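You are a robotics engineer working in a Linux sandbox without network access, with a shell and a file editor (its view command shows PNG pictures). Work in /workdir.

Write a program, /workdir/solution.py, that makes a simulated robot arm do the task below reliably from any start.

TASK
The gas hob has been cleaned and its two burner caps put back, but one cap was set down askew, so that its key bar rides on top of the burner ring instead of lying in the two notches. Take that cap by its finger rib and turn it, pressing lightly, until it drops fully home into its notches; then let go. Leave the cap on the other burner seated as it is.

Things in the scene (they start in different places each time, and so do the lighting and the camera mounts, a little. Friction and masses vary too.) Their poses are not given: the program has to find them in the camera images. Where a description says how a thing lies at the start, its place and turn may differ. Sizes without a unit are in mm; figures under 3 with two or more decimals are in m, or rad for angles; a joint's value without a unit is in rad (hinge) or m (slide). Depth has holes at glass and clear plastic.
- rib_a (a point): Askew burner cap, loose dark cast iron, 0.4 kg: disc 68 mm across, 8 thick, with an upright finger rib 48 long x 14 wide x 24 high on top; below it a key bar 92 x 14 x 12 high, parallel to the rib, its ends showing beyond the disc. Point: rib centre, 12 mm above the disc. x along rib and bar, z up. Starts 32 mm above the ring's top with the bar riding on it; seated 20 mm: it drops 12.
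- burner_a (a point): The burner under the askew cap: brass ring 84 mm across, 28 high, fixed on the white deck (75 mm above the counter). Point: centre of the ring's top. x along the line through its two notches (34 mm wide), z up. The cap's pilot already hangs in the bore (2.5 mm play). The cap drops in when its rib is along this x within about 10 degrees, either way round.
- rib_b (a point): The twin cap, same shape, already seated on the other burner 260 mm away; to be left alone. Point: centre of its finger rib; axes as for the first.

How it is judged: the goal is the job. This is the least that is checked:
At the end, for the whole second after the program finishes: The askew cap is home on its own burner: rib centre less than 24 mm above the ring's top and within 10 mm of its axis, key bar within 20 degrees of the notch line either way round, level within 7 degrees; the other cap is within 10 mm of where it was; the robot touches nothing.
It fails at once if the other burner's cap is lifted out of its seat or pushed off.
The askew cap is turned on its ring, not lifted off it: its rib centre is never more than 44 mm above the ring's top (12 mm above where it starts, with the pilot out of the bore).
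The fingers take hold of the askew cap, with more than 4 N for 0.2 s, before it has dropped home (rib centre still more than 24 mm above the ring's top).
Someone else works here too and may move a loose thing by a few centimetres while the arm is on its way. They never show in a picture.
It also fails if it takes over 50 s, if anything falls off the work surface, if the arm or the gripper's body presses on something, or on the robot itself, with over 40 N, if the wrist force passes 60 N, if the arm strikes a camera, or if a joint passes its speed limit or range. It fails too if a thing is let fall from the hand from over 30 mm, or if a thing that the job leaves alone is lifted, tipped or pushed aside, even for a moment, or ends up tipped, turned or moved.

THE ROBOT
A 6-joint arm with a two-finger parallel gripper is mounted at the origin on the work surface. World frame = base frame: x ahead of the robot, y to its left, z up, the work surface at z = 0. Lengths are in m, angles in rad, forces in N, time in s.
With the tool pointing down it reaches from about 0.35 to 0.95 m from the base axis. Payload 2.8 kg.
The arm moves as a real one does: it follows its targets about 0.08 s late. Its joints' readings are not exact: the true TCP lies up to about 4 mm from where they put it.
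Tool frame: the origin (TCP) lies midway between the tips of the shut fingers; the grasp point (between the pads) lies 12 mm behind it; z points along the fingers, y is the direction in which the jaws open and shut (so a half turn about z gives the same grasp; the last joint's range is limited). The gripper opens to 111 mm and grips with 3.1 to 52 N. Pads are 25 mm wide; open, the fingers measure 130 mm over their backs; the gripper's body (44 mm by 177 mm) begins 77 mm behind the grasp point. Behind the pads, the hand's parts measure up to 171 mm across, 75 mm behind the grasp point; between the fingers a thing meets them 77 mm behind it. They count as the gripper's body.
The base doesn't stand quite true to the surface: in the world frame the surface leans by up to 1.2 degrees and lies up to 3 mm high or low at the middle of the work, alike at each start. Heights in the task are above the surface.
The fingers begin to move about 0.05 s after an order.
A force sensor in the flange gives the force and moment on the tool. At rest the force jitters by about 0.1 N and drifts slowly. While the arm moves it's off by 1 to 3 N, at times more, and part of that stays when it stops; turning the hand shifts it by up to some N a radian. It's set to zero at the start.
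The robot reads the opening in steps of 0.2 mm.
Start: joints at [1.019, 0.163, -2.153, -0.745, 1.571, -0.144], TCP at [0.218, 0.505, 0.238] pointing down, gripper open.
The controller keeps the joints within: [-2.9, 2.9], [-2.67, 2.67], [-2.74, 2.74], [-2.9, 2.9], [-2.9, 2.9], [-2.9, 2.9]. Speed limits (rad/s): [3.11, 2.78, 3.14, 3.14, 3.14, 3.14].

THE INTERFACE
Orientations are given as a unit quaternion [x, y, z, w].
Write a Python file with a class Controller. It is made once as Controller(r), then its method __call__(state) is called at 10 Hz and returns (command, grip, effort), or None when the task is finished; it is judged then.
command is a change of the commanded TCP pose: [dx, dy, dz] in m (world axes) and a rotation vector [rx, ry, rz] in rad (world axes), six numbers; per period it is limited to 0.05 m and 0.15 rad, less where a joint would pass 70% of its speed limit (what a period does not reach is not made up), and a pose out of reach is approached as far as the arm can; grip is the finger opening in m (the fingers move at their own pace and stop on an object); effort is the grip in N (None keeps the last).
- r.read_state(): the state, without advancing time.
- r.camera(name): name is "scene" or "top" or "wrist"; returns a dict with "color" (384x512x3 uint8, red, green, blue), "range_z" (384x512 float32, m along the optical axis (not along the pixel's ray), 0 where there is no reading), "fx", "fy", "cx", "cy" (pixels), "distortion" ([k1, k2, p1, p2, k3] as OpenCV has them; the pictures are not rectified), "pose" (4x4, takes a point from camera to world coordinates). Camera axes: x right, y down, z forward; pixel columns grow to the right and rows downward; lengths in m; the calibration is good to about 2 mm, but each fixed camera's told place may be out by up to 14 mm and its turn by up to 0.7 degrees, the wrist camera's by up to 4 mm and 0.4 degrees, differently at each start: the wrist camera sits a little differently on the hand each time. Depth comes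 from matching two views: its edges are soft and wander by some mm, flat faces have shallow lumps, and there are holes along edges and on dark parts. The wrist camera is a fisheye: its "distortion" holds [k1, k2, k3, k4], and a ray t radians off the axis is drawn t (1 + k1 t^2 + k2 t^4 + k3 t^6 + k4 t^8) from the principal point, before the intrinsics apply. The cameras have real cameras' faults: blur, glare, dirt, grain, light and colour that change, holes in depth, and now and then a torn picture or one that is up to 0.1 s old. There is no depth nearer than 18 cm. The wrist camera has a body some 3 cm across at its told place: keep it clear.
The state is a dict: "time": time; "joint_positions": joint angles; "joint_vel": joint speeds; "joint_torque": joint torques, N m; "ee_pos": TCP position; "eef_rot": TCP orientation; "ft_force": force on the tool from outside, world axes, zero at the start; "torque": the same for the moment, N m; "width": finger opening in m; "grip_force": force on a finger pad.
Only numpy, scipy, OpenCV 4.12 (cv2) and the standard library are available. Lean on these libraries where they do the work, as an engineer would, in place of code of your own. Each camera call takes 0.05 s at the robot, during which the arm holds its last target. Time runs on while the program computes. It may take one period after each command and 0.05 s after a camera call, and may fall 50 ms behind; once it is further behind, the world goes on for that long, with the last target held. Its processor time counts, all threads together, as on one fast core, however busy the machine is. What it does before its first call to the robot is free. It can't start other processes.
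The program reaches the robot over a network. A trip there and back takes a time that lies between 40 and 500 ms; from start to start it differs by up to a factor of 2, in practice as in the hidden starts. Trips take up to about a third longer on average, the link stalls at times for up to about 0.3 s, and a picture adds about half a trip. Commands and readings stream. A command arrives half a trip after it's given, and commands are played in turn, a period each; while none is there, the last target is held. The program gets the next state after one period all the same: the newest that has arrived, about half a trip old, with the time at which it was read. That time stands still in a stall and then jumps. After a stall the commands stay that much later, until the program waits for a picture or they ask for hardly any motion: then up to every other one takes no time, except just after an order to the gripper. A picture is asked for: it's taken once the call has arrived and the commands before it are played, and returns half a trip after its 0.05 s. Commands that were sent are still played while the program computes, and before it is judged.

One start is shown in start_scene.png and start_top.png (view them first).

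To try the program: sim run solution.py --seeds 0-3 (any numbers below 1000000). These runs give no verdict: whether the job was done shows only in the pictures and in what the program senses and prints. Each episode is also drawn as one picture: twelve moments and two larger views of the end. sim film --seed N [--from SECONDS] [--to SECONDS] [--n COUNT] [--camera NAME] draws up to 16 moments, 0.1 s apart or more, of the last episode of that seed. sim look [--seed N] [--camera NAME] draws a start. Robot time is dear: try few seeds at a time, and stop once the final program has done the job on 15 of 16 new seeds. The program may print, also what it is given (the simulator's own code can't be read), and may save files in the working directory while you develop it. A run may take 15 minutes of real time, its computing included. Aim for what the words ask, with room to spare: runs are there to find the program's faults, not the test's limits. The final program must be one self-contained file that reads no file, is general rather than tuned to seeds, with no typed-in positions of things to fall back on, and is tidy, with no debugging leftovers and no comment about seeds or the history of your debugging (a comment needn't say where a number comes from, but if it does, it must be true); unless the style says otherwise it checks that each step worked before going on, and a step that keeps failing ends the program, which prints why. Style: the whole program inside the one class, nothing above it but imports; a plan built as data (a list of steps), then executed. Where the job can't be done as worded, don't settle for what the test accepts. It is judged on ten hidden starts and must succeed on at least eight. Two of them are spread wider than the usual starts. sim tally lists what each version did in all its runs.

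View /workdir/start_scene.png

View /workdir/start_top.png

```bash
cd /workdir; ls -la; sim --help; sim run --help; python3 -V
```

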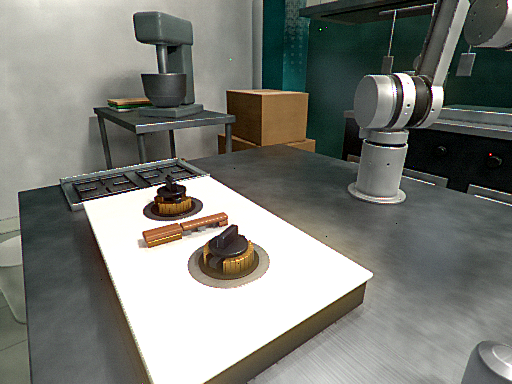

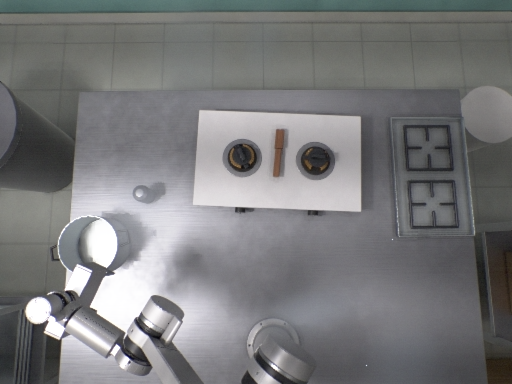

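```text
total 564
drwxr-xr-x  3 agent agent   4096 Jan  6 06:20 .
drwxr-xr-x 23 root  root    4096 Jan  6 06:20 ..
drwxr-xr-x  2 agent agent   4096 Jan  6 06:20 pics
-rw-r--r--  1 agent agent 323514 Jan  1  1970 start_scene.png
-rw-r--r--  1 agent agent 238247 Jan  1  1970 start_top.png
usage: sim [-h] {run,look,film,tally} ...

positional arguments:
  {run,look,film,tally}

options:
  -h, --help            show this help message and exit
usage: sim run [-h] [--seeds SEEDS] [--film] program

positional arguments:
  program

options:
  -h, --help     show this help message and exit
  --seeds SEEDS
  --film
Python 3.13.15
```

```bash
cd /workdir; mkdir -p d; cat > probe0.py <<'E'
import numpy as np, pickle, time, os
class Controller:
    def __init__(s,r):
        s.r=r
    def __call__(s,st):
        d={n:s.r.camera(n) for n in ('top','scene','wrist')}
        d['st']=st
        n=len([f for f in os.listdir('d') if f.startswith('p0')])
        pickle.dump(d,open('d/p0_%d.pkl'%int(abs(d['top']['pose'][0,3])*1e6),'wb'))
        print(int(abs(d['top']['pose'][0,3])*1e6), st)
        for n in ('top','scene','wrist'):
            print(n,{k:(np.round(v,4).tolist()) for k,v in d[n].items() if k not in('color','range_z')})
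        return None
E
sim run probe0.py --seeds 0-5; sim look --help; ls pics d
```

```text
seed 0: ran (2.22 s)
  peaks (forces smoothed over 0.04 s; joint_speed as a share of its limit): {'wrist_N': 0.01, 'joint_speed': 0.0}
  printed:
    377467 {'time': 0.0, 'joint_positions': array([ 1.01860127,  0.16308402, -2.15381706, -0.7444922 ,  1.570804  ,
           -0.14441167]), 'joint_vel': array([ 0.00157852, -0.00093079, -0.00310097, -0.0003552 , -0.00222334,
            0.00021263]), 'joint_torque': array([-2.07824301e-01, -2.31190894e+01,  2.21777525e+01, -4.36011423e+00,
           -1.13039961e-02,  2.60044670e-03]), 'ee_pos': array([0.21788777, 0.50451306, 0.23784037]), 'eef_rot': array([ 8.35635850e-01,  5.49283239e-01, -7.32097310e-04,  3.37825861e-04]), 'ft_force': array([0., 0., 0.]), 'torque': array([-3.80336586e-05, -5.35145728e-04,  3.23715216e-04]), 'grip_force': 0.0, 'width': 0.11091999999999999}
    top {'fx': 347.904, 'fy': 347.456, 'cx': 258.196, 'cy': 191.476, 'distortion': [-0.0541, 0.0611, -0.001, -0.0001, -0.0206], 'pose': [[-0.013, -0.9888, 0.1488, 0.3775], [-0.9998, 0.0155, 0.0153, 0.0049], [-0.0174, -0.1486, -0.9887, 1.2848], [0.0, 0.0, 0.0, 1.0]]}
    scene {'fx': 292.944, 'fy': 292.984, 'cx': 257.092, 'cy': 187.996, 'distortion': [-0.033, 0.0374, 0.0003, -0.0001, -0.013], 'pose': [[-0.7652, 0.2494, -0.5935, 0.8853], [0.643, 0.3393, -0.6866, 0.447], [0.0301, -0.907, -0.4201, 0.4006], [0.0, 0.0, 0.0, 1.0]]}
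    wrist {'fx': 335.44, 'fy': 335.2, 'cx': 255.5, 'cy': 191.5, 'distortion': [-0.012, 0.0, 0.0, 0.0], 'pose': [[0.9177, -0.3855, -0.0959, 0.2414], [-0.3972, -0.891, -0.22, 0.5681], [-0.0006, 0.24, -0.9708, 0.3996], [0.0, 0.0, 0.0, 1.0]]}
seed 1: ran (2.59 s)
  peaks (forces smoothed over 0.04 s; joint_speed as a share of its limit): {'wrist_N': 0.01, 'joint_speed': 0.0}
  printed:
    350136 {'time': 0.0, 'joint_positions': array([ 1.01860663,  0.16308893, -2.15382453, -0.74449754,  1.57080552,
           -0.14439749]), 'joint_vel': array([-0.0004882 ,  0.0005261 , -0.00266018,  0.00076426,  0.0035277 ,
            0.00282036]), 'joint_torque': array([-2.06417115e-01, -2.31275987e+01,  2.21809642e+01, -4.35915055e+00,
           -4.13328931e-03,  6.04766758e-03]), 'ee_pos': array([0.21788342, 0.50451222, 0.23783531]), 'eef_rot': array([ 8.35638269e-01,  5.49279553e-01, -7.35608994e-04,  3.38639734e-04]), 'ft_force': array([0., 0., 0.]), 'torque': array([0.00620264, 0.00413486, 0.00233722]), 'grip_force': 0.0, 'width': 0.11091999999999999}
    top {'fx': 347.904, 'fy': 347.456, 'cx': 258.196, 'cy': 191.476, 'distortion': [-0.0541, 0.0611, -0.001, -0.0001, -0.0206], 'pose': [[-0.0197, -0.9872, 0.1581, 0.3501], [-0.9994, 0.0239, 0.0244, 0.0182], [-0.0279, -0.1576, -0.9871, 1.2999], [0.0, 0.0, 0.0, 1.0]]}
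    scene {'fx': 292.944, 'fy': 292.984, 'cx': 257.092, 'cy': 187.996, 'distortion': [-0.033, 0.0374, 0.0003, -0.0001, -0.013], 'pose': [[-0.7392, 0.2433, -0.6279, 0.8913], [0.673, 0.301, -0.6756, 0.4288], [0.0246, -0.9221, -0.3862, 0.3542], [0.0, 0.0, 0.0, 1.0]]}
    wrist {'fx': 335.44, 'fy': 335.2, 'cx': 255.5, 'cy': 191.5, 'distortion': [-0.012, 0.0, 0.0, 0.0], 'pose': [[0.9177, -0.3855, -0.0959, 0.2414], [-0.3972, -0.891, -0.22, 0.5681], [-0.0006, 0.24, -0.9708, 0.3996], [0.0, 0.0, 0.0, 1.0]]}
seed 2: ran (2.62 s)
  peaks (forces smoothed over 0.04 s; joint_speed as a share of its limit): {'wrist_N': 0.01, 'joint_speed': 0.0}
  printed:
    368645 {'time': 0.0, 'joint_positions': array([ 1.01861385,  0.16308912, -2.15382108, -0.7444927 ,  1.57079969,
           -0.14439319]), 'joint_vel': array([-0.00086089, -0.00133986,  0.00179247,  0.00196696,  0.00207956,
           -0.00198494]), 'joint_torque': array([-2.07800989e-01, -2.31333187e+01,  2.21774989e+01, -4.36024359e+00,
           -1.07151849e-02, -4.66952291e-03]), 'ee_pos': array([0.21788119, 0.5045135 , 0.23783579]), 'eef_rot': array([ 8.35637467e-01,  5.49280772e-01, -7.35084632e-04,  3.41618303e-04]), 'ft_force': array([0., 0., 0.]), 'torque': array([-9.52176118e-05,  9.01108557e-04,  6.79520062e-04]), 'grip_force': 0.0, 'width': 0.11091999999999999}
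    top {'fx': 347.904, 'fy': 347.456, 'cx': 258.196, 'cy': 191.476, 'distortion': [-0.0541, 0.0611, -0.001, -0.0001, -0.0206], 'pose': [[0.0132, -0.9875, 0.1569, 0.3686], [-0.9999, -0.0141, -0.0043, 0.0311], [0.0065, -0.1568, -0.9876, 1.3143], [0.0, 0.0, 0.0, 1.0]]}
    scene {'fx': 292.944, 'fy': 292.984, 'cx': 257.092, 'cy': 187.996, 'distortion': [-0.033, 0.0374, 0.0003, -0.0001, -0.013], 'pose': [[-0.7681, 0.2593, -0.5855, 0.9019], [0.6403, 0.3042, -0.7053, 0.46], [-0.0048, -0.9167, -0.3996, 0.3786], [0.0, 0.0, 0.0, 1.0]]}
    wrist {'fx': 335.44, 'fy': 335.2, 'cx': 255.5, 'cy': 191.5, 'distortion': [-0.012, 0.0, 0.0, 0.0], 'pose': [[0.9177, -0.3855, -0.0959, 0.2414], [-0.3972, -0.891, -0.22, 0.5681], [-0.0006, 0.24, -0.9708, 0.3996], [0.0, 0.0, 0.0, 1.0]]}
seed 3: ran (2.12 s)
  peaks (forces smoothed over 0.04 s; joint_speed as a share of its limit): {'wrist_N': 0.01, 'joint_speed': 0.0}
  printed:
    380740 {'time': 0.0, 'joint_positions': array([ 1.01860865,  0.16308815, -2.15382644, -0.74449331,  1.57081273,
           -0.14440032]), 'joint_vel': array([-0.00135308,  0.00149251,  0.00021901,  0.00256188, -0.00032176,
           -0.0012831 ]), 'joint_torque': array([-2.13232155e-01, -2.31429289e+01,  2.21760370e+01, -4.35296345e+00,
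           -7.65304547e-03, -9.25775136e-04]), 'ee_pos': array([0.21788002, 0.50451198, 0.2378339 ]), 'eef_rot': array([ 8.35636940e-01,  5.49281572e-01, -7.39560322e-04,  3.36504231e-04]), 'ft_force': array([0., 0., 0.]), 'torque': array([-0.004883  ,  0.00076481,  0.00372243]), 'grip_force': 0.0, 'width': 0.11091999999999999}
    top {'fx': 347.904, 'fy': 347.456, 'cx': 258.196, 'cy': 191.476, 'distortion': [-0.0541, 0.0611, -0.001, -0.0001, -0.0206], 'pose': [[0.0235, -0.9921, 0.1233, 0.3807], [-0.9995, -0.0206, 0.0243, 0.0148], [-0.0215, -0.1238, -0.9921, 1.3132], [0.0, 0.0, 0.0, 1.0]]}
    scene {'fx': 292.944, 'fy': 292.984, 'cx': 257.092, 'cy': 187.996, 'distortion': [-0.033, 0.0374, 0.0003, -0.0001, -0.013], 'pose': [[-0.7591, 0.2593, -0.597, 0.9038], [0.6509, 0.3102, -0.6929, 0.4463], [0.0055, -0.9146, -0.4043, 0.3802], [0.0, 0.0, 0.0, 1.0]]}
    wrist {'fx': 335.44, 'fy': 335.2, 'cx': 255.5, 'cy': 191.5, 'distortion': [-0.012, 0.0, 0.0, 0.0], 'pose': [[0.9177, -0.3855, -0.0959, 0.2414], [-0.3972, -0.891, -0.22, 0.5681], [-0.0006, 0.24, -0.9708, 0.3996], [0.0, 0.0, 0.0, 1.0]]}
seed 4: ran (2.16 s)
  peaks (forces smoothed over 0.04 s; joint_speed as a share of its limit): {'wrist_N': 0.01, 'joint_speed': 0.0}
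  printed:
    352832 {'time': 0.0, 'joint_positions': array([ 1.01860789,  0.16308916, -2.1538226 , -0.74448901,  1.57080664,
           -0.14440068]), 'joint_vel': array([-0.00024261,  0.00070697, -0.00095814, -0.00044539, -0.00111076,
            0.00092355]), 'joint_torque': array([-2.08932666e-01, -2.31383535e+01,  2.21760079e+01, -4.35767026e+00,
           -1.65184734e-02, -3.54618464e-03]), 'ee_pos': array([0.21788199, 0.50451171, 0.23783424]), 'eef_rot': array([ 8.35637044e-01,  5.49281412e-01, -7.38933660e-04,  3.39575240e-04]), 'ft_force': array([0., 0., 0.]), 'torque': array([ 0.00086621, -0.00162009,  0.00758124]), 'grip_force': 0.0, 'width': 0.11091999999999999}
    top {'fx': 347.904, 'fy': 347.456, 'cx': 258.196, 'cy': 191.476, 'distortion': [-0.0541, 0.0611, -0.001, -0.0001, -0.0206], 'pose': [[0.0065, -0.9872, 0.1595, 0.3528], [-0.9994, -0.001, 0.0343, 0.004], [-0.0337, -0.1596, -0.9866, 1.2995], [0.0, 0.0, 0.0, 1.0]]}
    scene {'fx': 292.944, 'fy': 292.984, 'cx': 257.092, 'cy': 187.996, 'distortion': [-0.033, 0.0374, 0.0003, -0.0001, -0.013], 'pose': [[-0.7404, 0.2442, -0.6262, 0.9005], [0.6721, 0.284, -0.6839, 0.4689], [0.0108, -0.9272, -0.3744, 0.3871], [0.0, 0.0, 0.0, 1.0]]}
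    wrist {'fx': 335.44, 'fy': 335.2, 'cx': 255.5, 'cy': 191.5, 'distortion': [-0.012, 0.0, 0.0, 0.0], 'pose': [[0.9177, -0.3855, -0.0959, 0.2414], [-0.3972, -0.891, -0.22, 0.5681], [-0.0006, 0.24, -0.9708, 0.3996], [0.0, 0.0, 0.0, 1.0]]}
seed 5: ran (2.4 s)
  peaks (forces smoothed over 0.04 s; joint_speed as a share of its limit): {'wrist_N': 0.01, 'joint_speed': 0.0}
  printed:
    364197 {'time': 0.0, 'joint_positions': array([ 1.01860905,  0.16308348, -2.15382399, -0.74450149,  1.57080765,
           -0.14440742]), 'joint_vel': array([ 0.00089613,  0.00315341, -0.00156511, -0.00177883,  0.00118975,
            0.00016564]), 'joint_torque': array([-2.08290800e-01, -2.31502467e+01,  2.21695084e+01, -4.35467937e+00,
           -1.82601161e-02,  3.02588306e-03]), 'ee_pos': array([0.21788256, 0.50451428, 0.2378394 ]), 'eef_rot': array([ 8.35634883e-01,  5.49284712e-01, -7.31557172e-04,  3.35564168e-04]), 'ft_force': array([0., 0., 0.]), 'torque': array([-0.00729611, -0.00256612, -0.00062246]), 'grip_force': 0.0, 'width': 0.11091999999999999}
    top {'fx': 347.904, 'fy': 347.456, 'cx': 258.196, 'cy': 191.476, 'distortion': [-0.0541, 0.0611, -0.001, -0.0001, -0.0206], 'pose': [[-0.0214, -0.989, 0.1462, 0.3642], [-0.9998, 0.0215, -0.0013, 0.0277], [-0.0018, -0.1462, -0.9892, 1.2899], [0.0, 0.0, 0.0, 1.0]]}
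    scene {'fx': 292.944, 'fy': 292.984, 'cx': 257.092, 'cy': 187.996, 'distortion': [-0.033, 0.0374, 0.0003, -0.0001, -0.013], 'pose': [[-0.7827, 0.2102, -0.5858, 0.8953], [0.6212, 0.3212, -0.7148, 0.4402], [0.0379, -0.9234, -0.382, 0.383], [0.0, 0.0, 0.0, 1.0]]}
    wrist {'fx': 335.44, 'fy': 335.2, 'cx': 255.5, 'cy': 191.5, 'distortion': [-0.012, 0.0, 0.0, 0.0], 'pose': [[0.9177, -0.3855, -0.0959, 0.2414], [-0.3972, -0.891, -0.22, 0.5681], [-0.0006, 0.24, -0.9708, 0.3996], [0.0, 0.0, 0.0, 1.0]]}
6 run
usage: sim look [-h] [--seed SEED] [--camera CAMERA]

options:
  -h, --help       show this help message and exit
  --seed SEED
  --camera CAMERA
d:
p0_350136.pkl
p0_352832.pkl
p0_364197.pkl
p0_368645.pkl
p0_377467.pkl
p0_380740.pkl

pics:
```

```bash
cd /workdir; cat > v0.py <<'E'
import pickle,glob,numpy as np,cv2
def cloud(c):
    K=np.array([[c['fx'],0,c['cx']],[0,c['fy'],c['cy']],[0,0,1]])
    u,v=np.meshgrid(np.arange(512.),np.arange(384.))
    p=np.stack([u,v],-1).reshape(-1,1,2)
    D=np.array(c['distortion'])
    n=(cv2.fisheye.undistortPoints(p,K,D) if len(D)==4 else cv2.undistortPoints(p,K,D)).reshape(384,512,2)
    P=np.dstack([n,np.ones((384,512))])*c['range_z'][...,None]
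    T=np.array(c['pose'])
    return P@T[:3,:3].T+T[:3,3]
if __name__=='__main__':
  rows=[]
  for f in sorted(glob.glob('d/p0*')):
    d=pickle.load(open(f,'rb'));c=d['top'];P=cloud(c)
    z=cv2.applyColorMap(np.clip((P[...,2]+.01)/.18*255,0,255).astype('u1'),cv2.COLORMAP_TURBO);z[c['range_z']==0]=0
    s=np.s_[70:250,150:410]
    rows.append(np.hstack([cv2.resize(a[s],None,fx=2,fy=2,interpolation=0) for a in(c['color'][...,::-1],z)]+[cv2.resize(d['scene']['color'][...,::-1],(480,360))]))
  cv2.imwrite('pics/a.png',np.vstack(rows[:3]));cv2.imwrite('pics/b.png',np.vstack(rows[3:]))
  cv2.imwrite('pics/w.png',d['wrist']['color'][...,::-1])
E
python3 v0.py
```

View /workdir/pics/a.png

View /workdir/pics/b.png

View /workdir/pics/w.png

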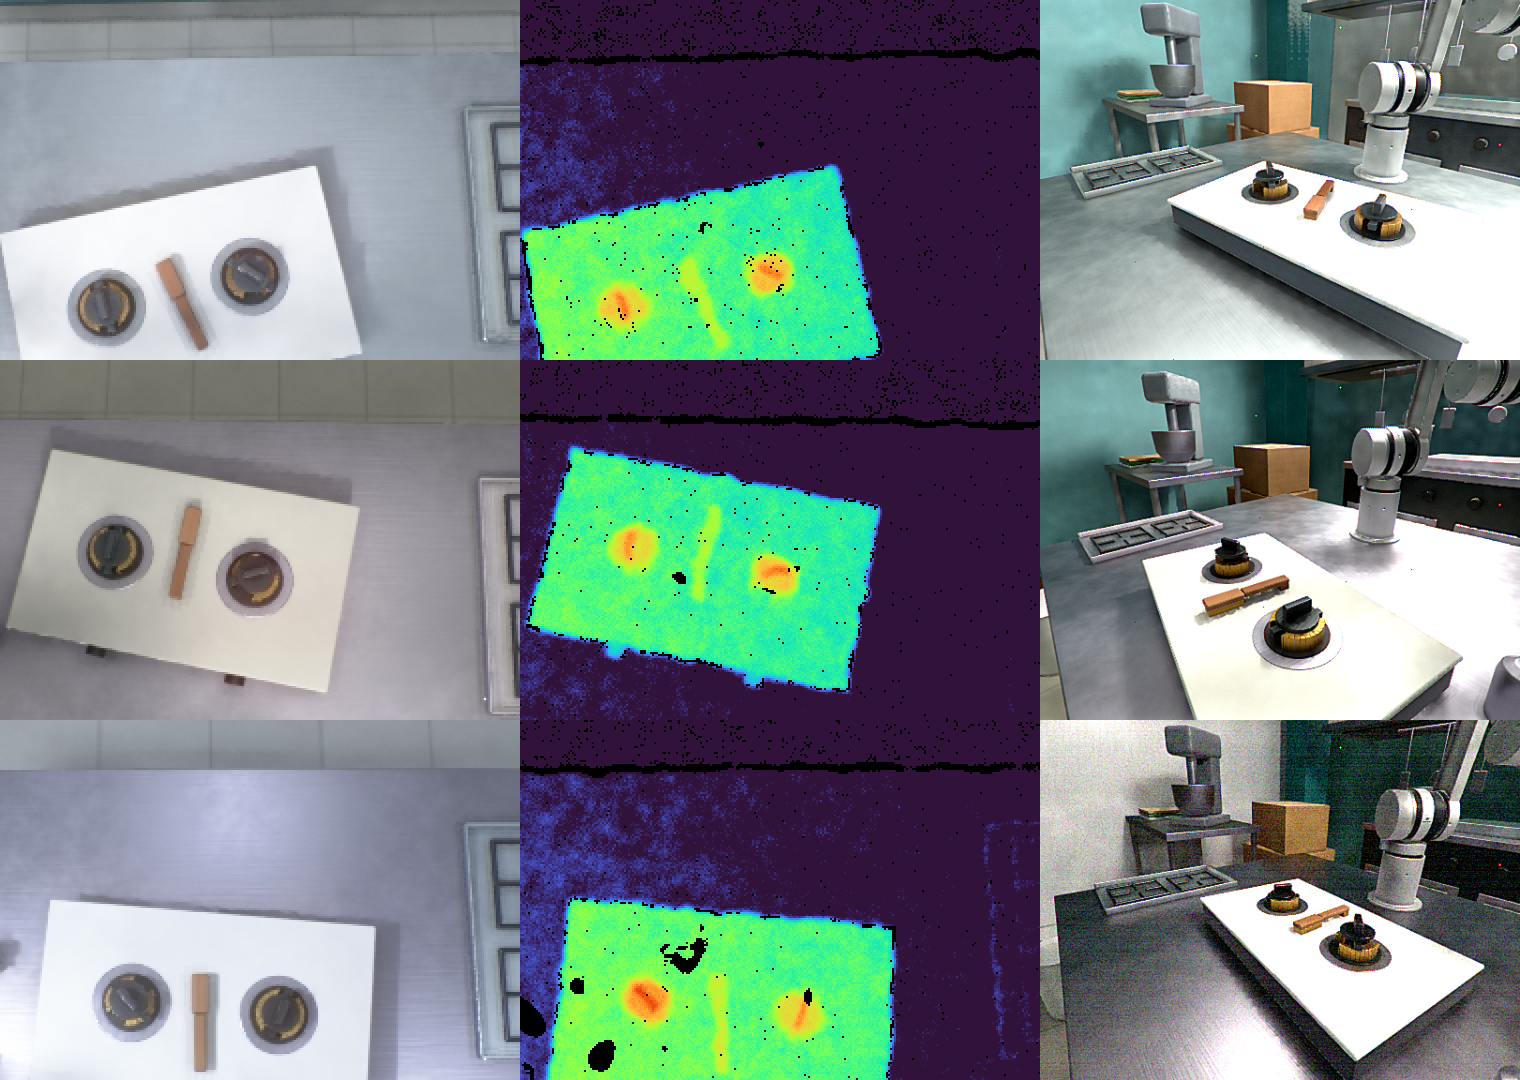

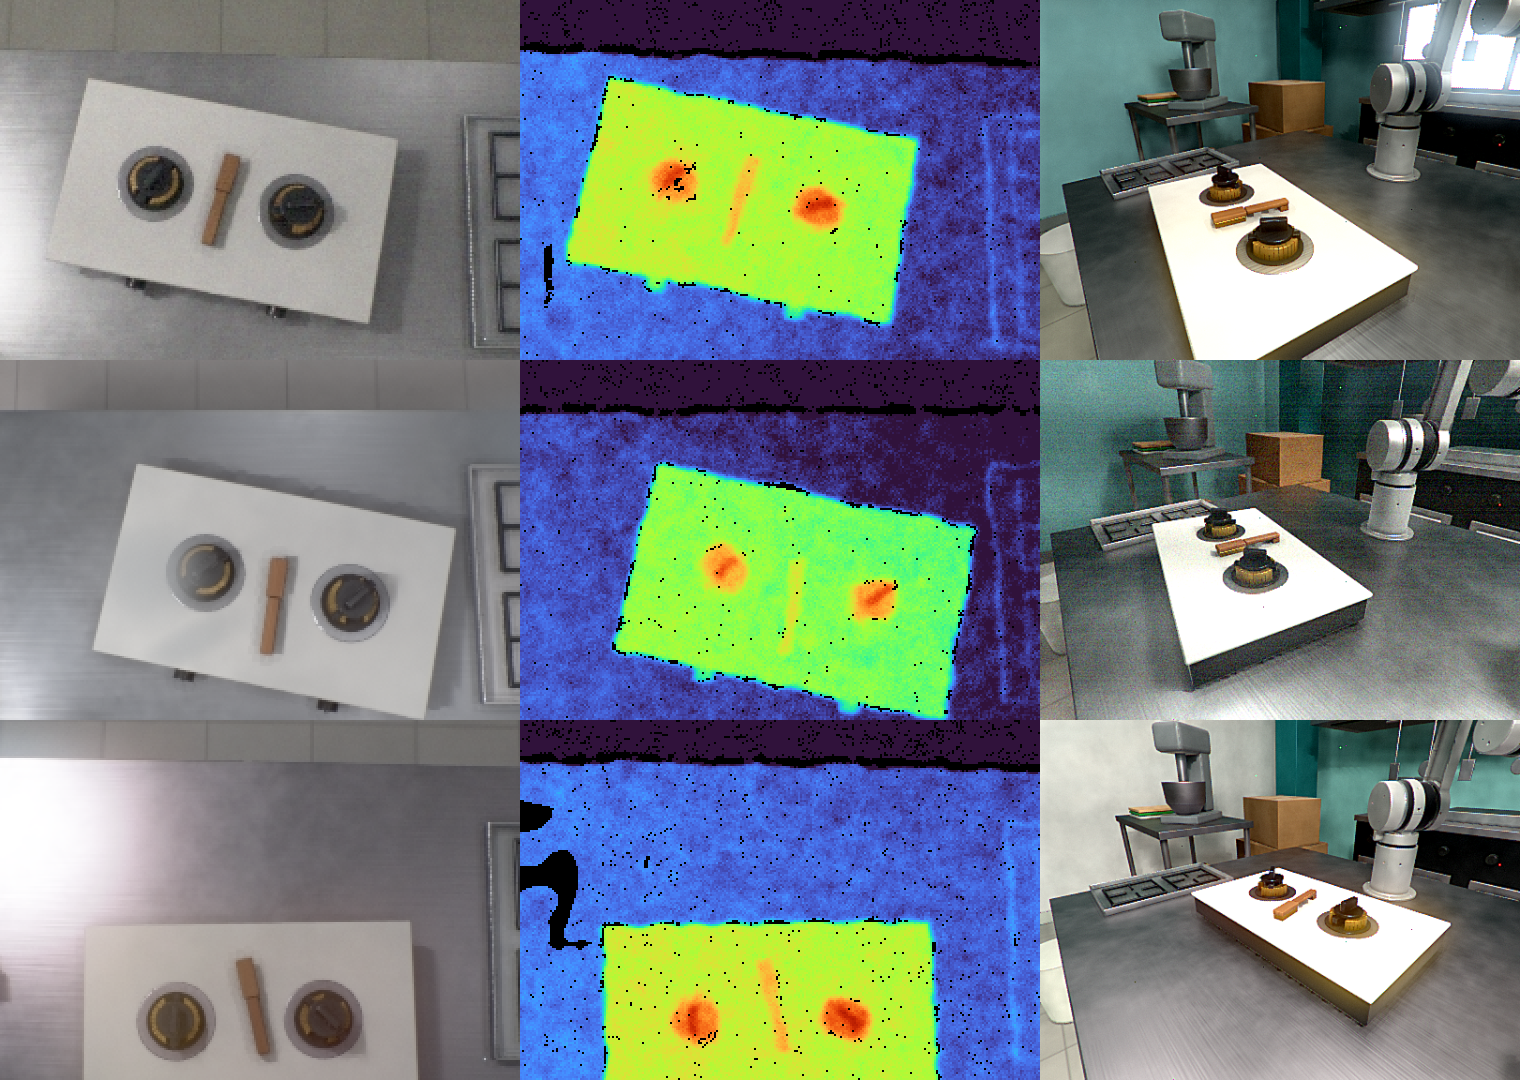

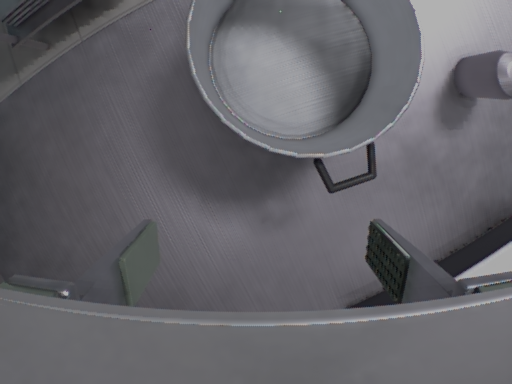

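```bash
cd /workdir; cat > probe1.py <<'E'
import numpy as np, pickle, cv2
from scipy.spatial.transform import Rotation as Rot
from scipy import ndimage as ni
def cloud(c):
    K=np.array([[c['fx'],0,c['cx']],[0,c['fy'],c['cy']],[0,0,1]])
    u,v=np.meshgrid(np.arange(512.),np.arange(384.))
    p=np.stack([u,v],-1).reshape(-1,1,2)
    D=np.array(c['distortion'])
    n=(cv2.fisheye.undistortPoints(p,K,D) if len(D)==4 else cv2.undistortPoints(p,K,D)).reshape(384,512,2)
    P=np.dstack([n,np.ones((384,512))])*c['range_z'][...,None]
    T=np.array(c['pose'])
    return P@T[:3,:3].T+T[:3,3]
class Controller:
    def __init__(s,r):
        s.r=r;s.g=s.run()
    def __call__(s,st):
        s.st=st
        return next(s.g,None)
    def move(s,p,yaw,v=.25,w=1.0):
        R=Rot.from_euler('z',yaw)*Rot.from_euler('x',np.pi)
        dp=np.array(p)-s.p;dr=(R*s.R.inv()).as_rotvec()
        n=int(max(np.linalg.norm(dp)/v,np.linalg.norm(dr)/w)*15)+2
        f=np.diff(.5-.5*np.cos(np.linspace(0,np.pi,n+1)))
        for k in f: yield np.r_[dp*k,dr*k],.111,None
        s.p=np.array(p);s.R=R
        for k in range(3): yield np.zeros(6),.111,None
    def run(s):
        s.p=s.st['ee_pos'].copy();s.R=Rot.from_quat(s.st['eef_rot'])
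        c=s.r.camera('top');P=cloud(c);ok=(c['range_z']>0)&(P[...,0]>.3)&(P[...,0]<.9)&(abs(P[...,1])<.4)
        zd=np.median(P[...,2][ok&(P[...,2]>.05)&(P[...,2]<.11)])
        m=ni.binary_closing(ok&(P[...,2]>zd+.028)&(P[...,2]<zd+.09));m=ni.binary_opening(m,np.ones((7,7)))
        L,n=ni.label(m);B=[P[(L==i+1)&ok].mean(0) for i in range(n)];B=[b for b in B if b[0]>.38 and b[1]<.33]
        B.sort(key=lambda b:-b[1]);print(B)
        out=dict(top=c,B=B,v=[])
        yield from s.move(s.p+[0,0,.04],1.16)
        for b in B[:2]:
          for yaw,off,z in ((1.2,.055,.2),(0,.055,.2),(-1.2,.055,.2),(0,0,.2)) if b is B[1] else ((0,.055,.26),(0,.055,.2),(1.2,.055,.2)):
            yield from s.move([b[0]-off*np.cos(yaw),b[1]-off*np.sin(yaw),z],yaw)
            t=s.st['time']
            a=s.r.camera('wrist');a2=s.r.camera('wrist');st=s.r.read_state()
            print(t,st['time'],np.round(st['ee_pos']-s.p,4),np.round(st['ft_force'],2),np.round(st['joint_positions'],2))
            out['v'].append((b,a,a2,st))
        pickle.dump(out,open('d/p1_%d.pkl'%int(abs(c['pose'][0,3])*1e6),'wb'))
E
sim run probe1.py --seeds 0-3
```

```text
seed 0: ran (22.47 s)
  peaks (forces smoothed over 0.04 s; joint_speed as a share of its limit): {'wrist_N': 1.32, 'joint_speed': 0.33}
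  printed:
    [array([0.61594939, 0.04360828, 0.114871  ]), array([ 0.55629883, -0.20956212,  0.11966531])]
    4.7833 5.4083 [0.0003 0.0003 0.0006] [ 8.78 -8.34 -0.01] [-0.06  0.15 -2.09 -0.67  1.57 -0.06]
    6.2083 6.8083 [0.0003 0.0003 0.0006] [ 9.11 -8.64 -0.16] [-0.06  0.27 -2.17 -0.87  1.57 -0.06]
    9.1083 9.725 [0.0002 0.0003 0.0006] [-0.68  0.1   0.05] [-0.15  0.33 -2.07 -0.83  1.57 -1.35]
    11.7333 12.3083 [0.0001 0.0001 0.0007] [-0.43  0.5  -0.  ] [-0.59  0.33 -2.07 -0.83  1.57 -1.79]
    14.6167 15.2167 [0.0003 0.0004 0.0006] [ 8.97 -8.98 -0.22] [-0.54  0.23 -2.22 -0.88  1.57 -0.54]
    17.5167 18.1583 [0.0002 0.0004 0.0006] [  3.91 -20.61   0.12] [-0.43  0.26 -2.18 -0.87  1.57  0.77]
    20.4667 21.0917 [0.0002 0.0004 0.0005] [ 9.32 -8.2   0.02] [-0.49  0.33 -2.08 -0.83  1.57 -0.49]
seed 1: ran (22.86 s, 0.08 s of it while the program computed)
  peaks (forces smoothed over 0.04 s; joint_speed as a share of its limit): {'wrist_N': 1.13, 'joint_speed': 0.33}
  printed:
    [array([0.43605128, 0.24780773, 0.10447038]), array([ 0.48736478, -0.00826373,  0.10802839])]
    3.3583 4.225 [0.0004 0.0002 0.0006] [-8.43  0.01 -0.33] [ 0.4  -0.11 -2.35 -0.68  1.57  0.4 ]
    5.0417 5.9 [0.0002 0.0001 0.0004] [-8.46 -0.39  0.16] [ 0.4   0.05 -2.46 -0.93  1.57  0.4 ]
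    8.2 9.1167 [0.0007 0.0005 0.001 ] [-0.14  0.41  0.25] [ 0.27  0.06 -2.44 -0.93  1.57 -0.93]
    11.125 12.0083 [0.0002 0.0001 0.0007] [0.28 0.19 0.04] [-0.3   0.08 -2.41 -0.92  1.57 -1.5 ]
    14.2583 15.1417 [0.0002 0.0004 0.0006] [-8.12 -0.53 -0.15] [-0.2  -0.01 -2.51 -0.93  1.57 -0.2 ]
    17.3917 18.2917 [0.0002 0.0005 0.0006] [-12.36   7.29   0.12] [-0.08  0.08 -2.42 -0.93  1.57  1.12]
    20.6 21.4167 [0.0002 0.0004 0.0006] [-8.25 -0.29  0.16] [-0.18  0.12 -2.37 -0.92  1.57 -0.18]
seed 2: ran (24.62 s, 0.07 s of it while the program computed)
  peaks (forces smoothed over 0.04 s; joint_speed as a share of its limit): {'wrist_N': 1.37, 'joint_speed': 0.32}
  printed:
    [array([0.66837837, 0.13959436, 0.12513693]), array([ 0.62220537, -0.11521349,  0.1292743 ])]
    4.75 5.6667 [0.0003 0.0002 0.0006] [-2.64 -1.66 -0.03] [ 0.1   0.29 -1.9  -0.62  1.57  0.1 ]
    6.5167 7.3917 [0.0003 0.0002 0.0005] [-3.   -1.59  0.2 ] [ 0.1   0.39 -1.97 -0.79  1.57  0.1 ]
    9.6167 10.65 [0.0002 0.0004 0.0006] [-0.08 -0.15  0.01] [ 0.01  0.44 -1.89 -0.76  1.57 -1.19]
    12.65 13.5667 [0.0003 0.0002 0.0008] [-0.48  0.23  0.1 ] [-0.4   0.38 -1.98 -0.8   1.57 -1.6 ]
    15.8333 16.7917 [0.0002 0.0004 0.0006] [-2.11 -2.01 -0.18] [-0.34  0.3  -2.12 -0.85  1.57 -0.34]
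    18.9667 19.9417 [0.0003 0.0005 0.0006] [-5.2   0.56  0.06] [-0.24  0.35 -2.04 -0.82  1.57  0.96]
    22.25 23.1833 [0.0002 0.0002 0.0006] [-2.54 -1.41  0.24] [-0.31  0.4  -1.96 -0.79  1.57 -0.31]
seed 3: ran (21.52 s, 0.06 s of it while the program computed)
  peaks (forces smoothed over 0.04 s; joint_speed as a share of its limit): {'wrist_N': 1.03, 'joint_speed': 0.34}
  printed:
    [array([0.42943001, 0.11190617, 0.12942873]), array([ 0.4377034 , -0.14215307,  0.13483531])]
    3.9583 4.525 [-0.0003  0.0002  0.0001] [ 0.33 -2.37  0.23] [ 0.09 -0.3  -2.49 -0.62  1.57  0.09]
    5.325 5.9167 [0.0004 0.0001 0.0007] [ 0.86 -2.57 -0.51] [ 0.09 -0.12 -2.61 -0.92  1.57  0.09]
    8.2167 8.8 [0.0001 0.0003 0.0005] [-0.5   0.27 -0.55] [-0.05 -0.06 -2.55 -0.93  1.57 -1.25]
    10.8083 11.4083 [0.0002 0.0003 0.0005] [-0.08  0.18 -0.49] [-0.61  0.06 -2.44 -0.93  1.57 -1.81]
    13.7083 14.3083 [0.0001 0.0006 0.0004] [ 0.69 -2.56 -0.41] [-0.55 -0.07 -2.57 -0.93  1.57 -0.55]
    16.6083 17.225 [0.0001 0.0004 0.0006] [-1.84 -3.92 -0.36] [-0.4  -0.02 -2.52 -0.93  1.57  0.8 ]
    19.5417 20.15 [0.0003 0.0001 0.0007] [ 0.47 -2.45 -0.52] [-0.49  0.06 -2.44 -0.93  1.57 -0.49]
seed 0 drawn, picture: /workdir/pics/film_10_0.png
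seed 1 drawn, picture: /workdir/pics/film_10_1.png
seed 2 drawn, picture: /workdir/pics/film_10_2.png
seed 3 drawn, picture: /workdir/pics/film_10_3.png
4 run
```

```bash
cd /workdir; cat > v1.py <<'E'
import pickle,glob,numpy as np,cv2
from v0 import cloud
for j,f in enumerate(sorted(glob.glob('d/p1*'))):
    d=pickle.load(open(f,'rb'));cols=[]
    for b,c,c2,st in d['v'][1:]:
        P=cloud(c)
        z=cv2.applyColorMap(np.clip((P[...,2]-.065)/.09*255,0,255).astype('u1'),cv2.COLORMAP_TURBO);z[c['range_z']==0]=0
        T=np.array(c['pose']);q=T[:3,:3].T@(b-T[:3,3]);u=int(256+335*q[0]/q[2]);v=int(192+335*q[1]/q[2])
        cols.append(np.vstack([cv2.resize(cv2.getRectSubPix(a,(170,170),(u,v)),(310,310)) for a in(np.ascontiguousarray(c['color'][...,::-1]),z)]))
    cv2.imwrite('pics/v%d.png'%j,np.hstack(cols))
cv2.imwrite('pics/a.png',np.vstack([cv2.imread('pics/v%d.png'%j) for j in (0,1)]))
cv2.imwrite('pics/b.png',np.vstack([cv2.imread('pics/v%d.png'%j) for j in (2,3)]))
cv2.imwrite('pics/w.png',np.hstack([d['v'][k][1]['color'][...,::-1] for k in (0,1,6)]))
E
python3 v1.py
```

View /workdir/pics/a.png

View /workdir/pics/b.png

View /workdir/pics/w.png

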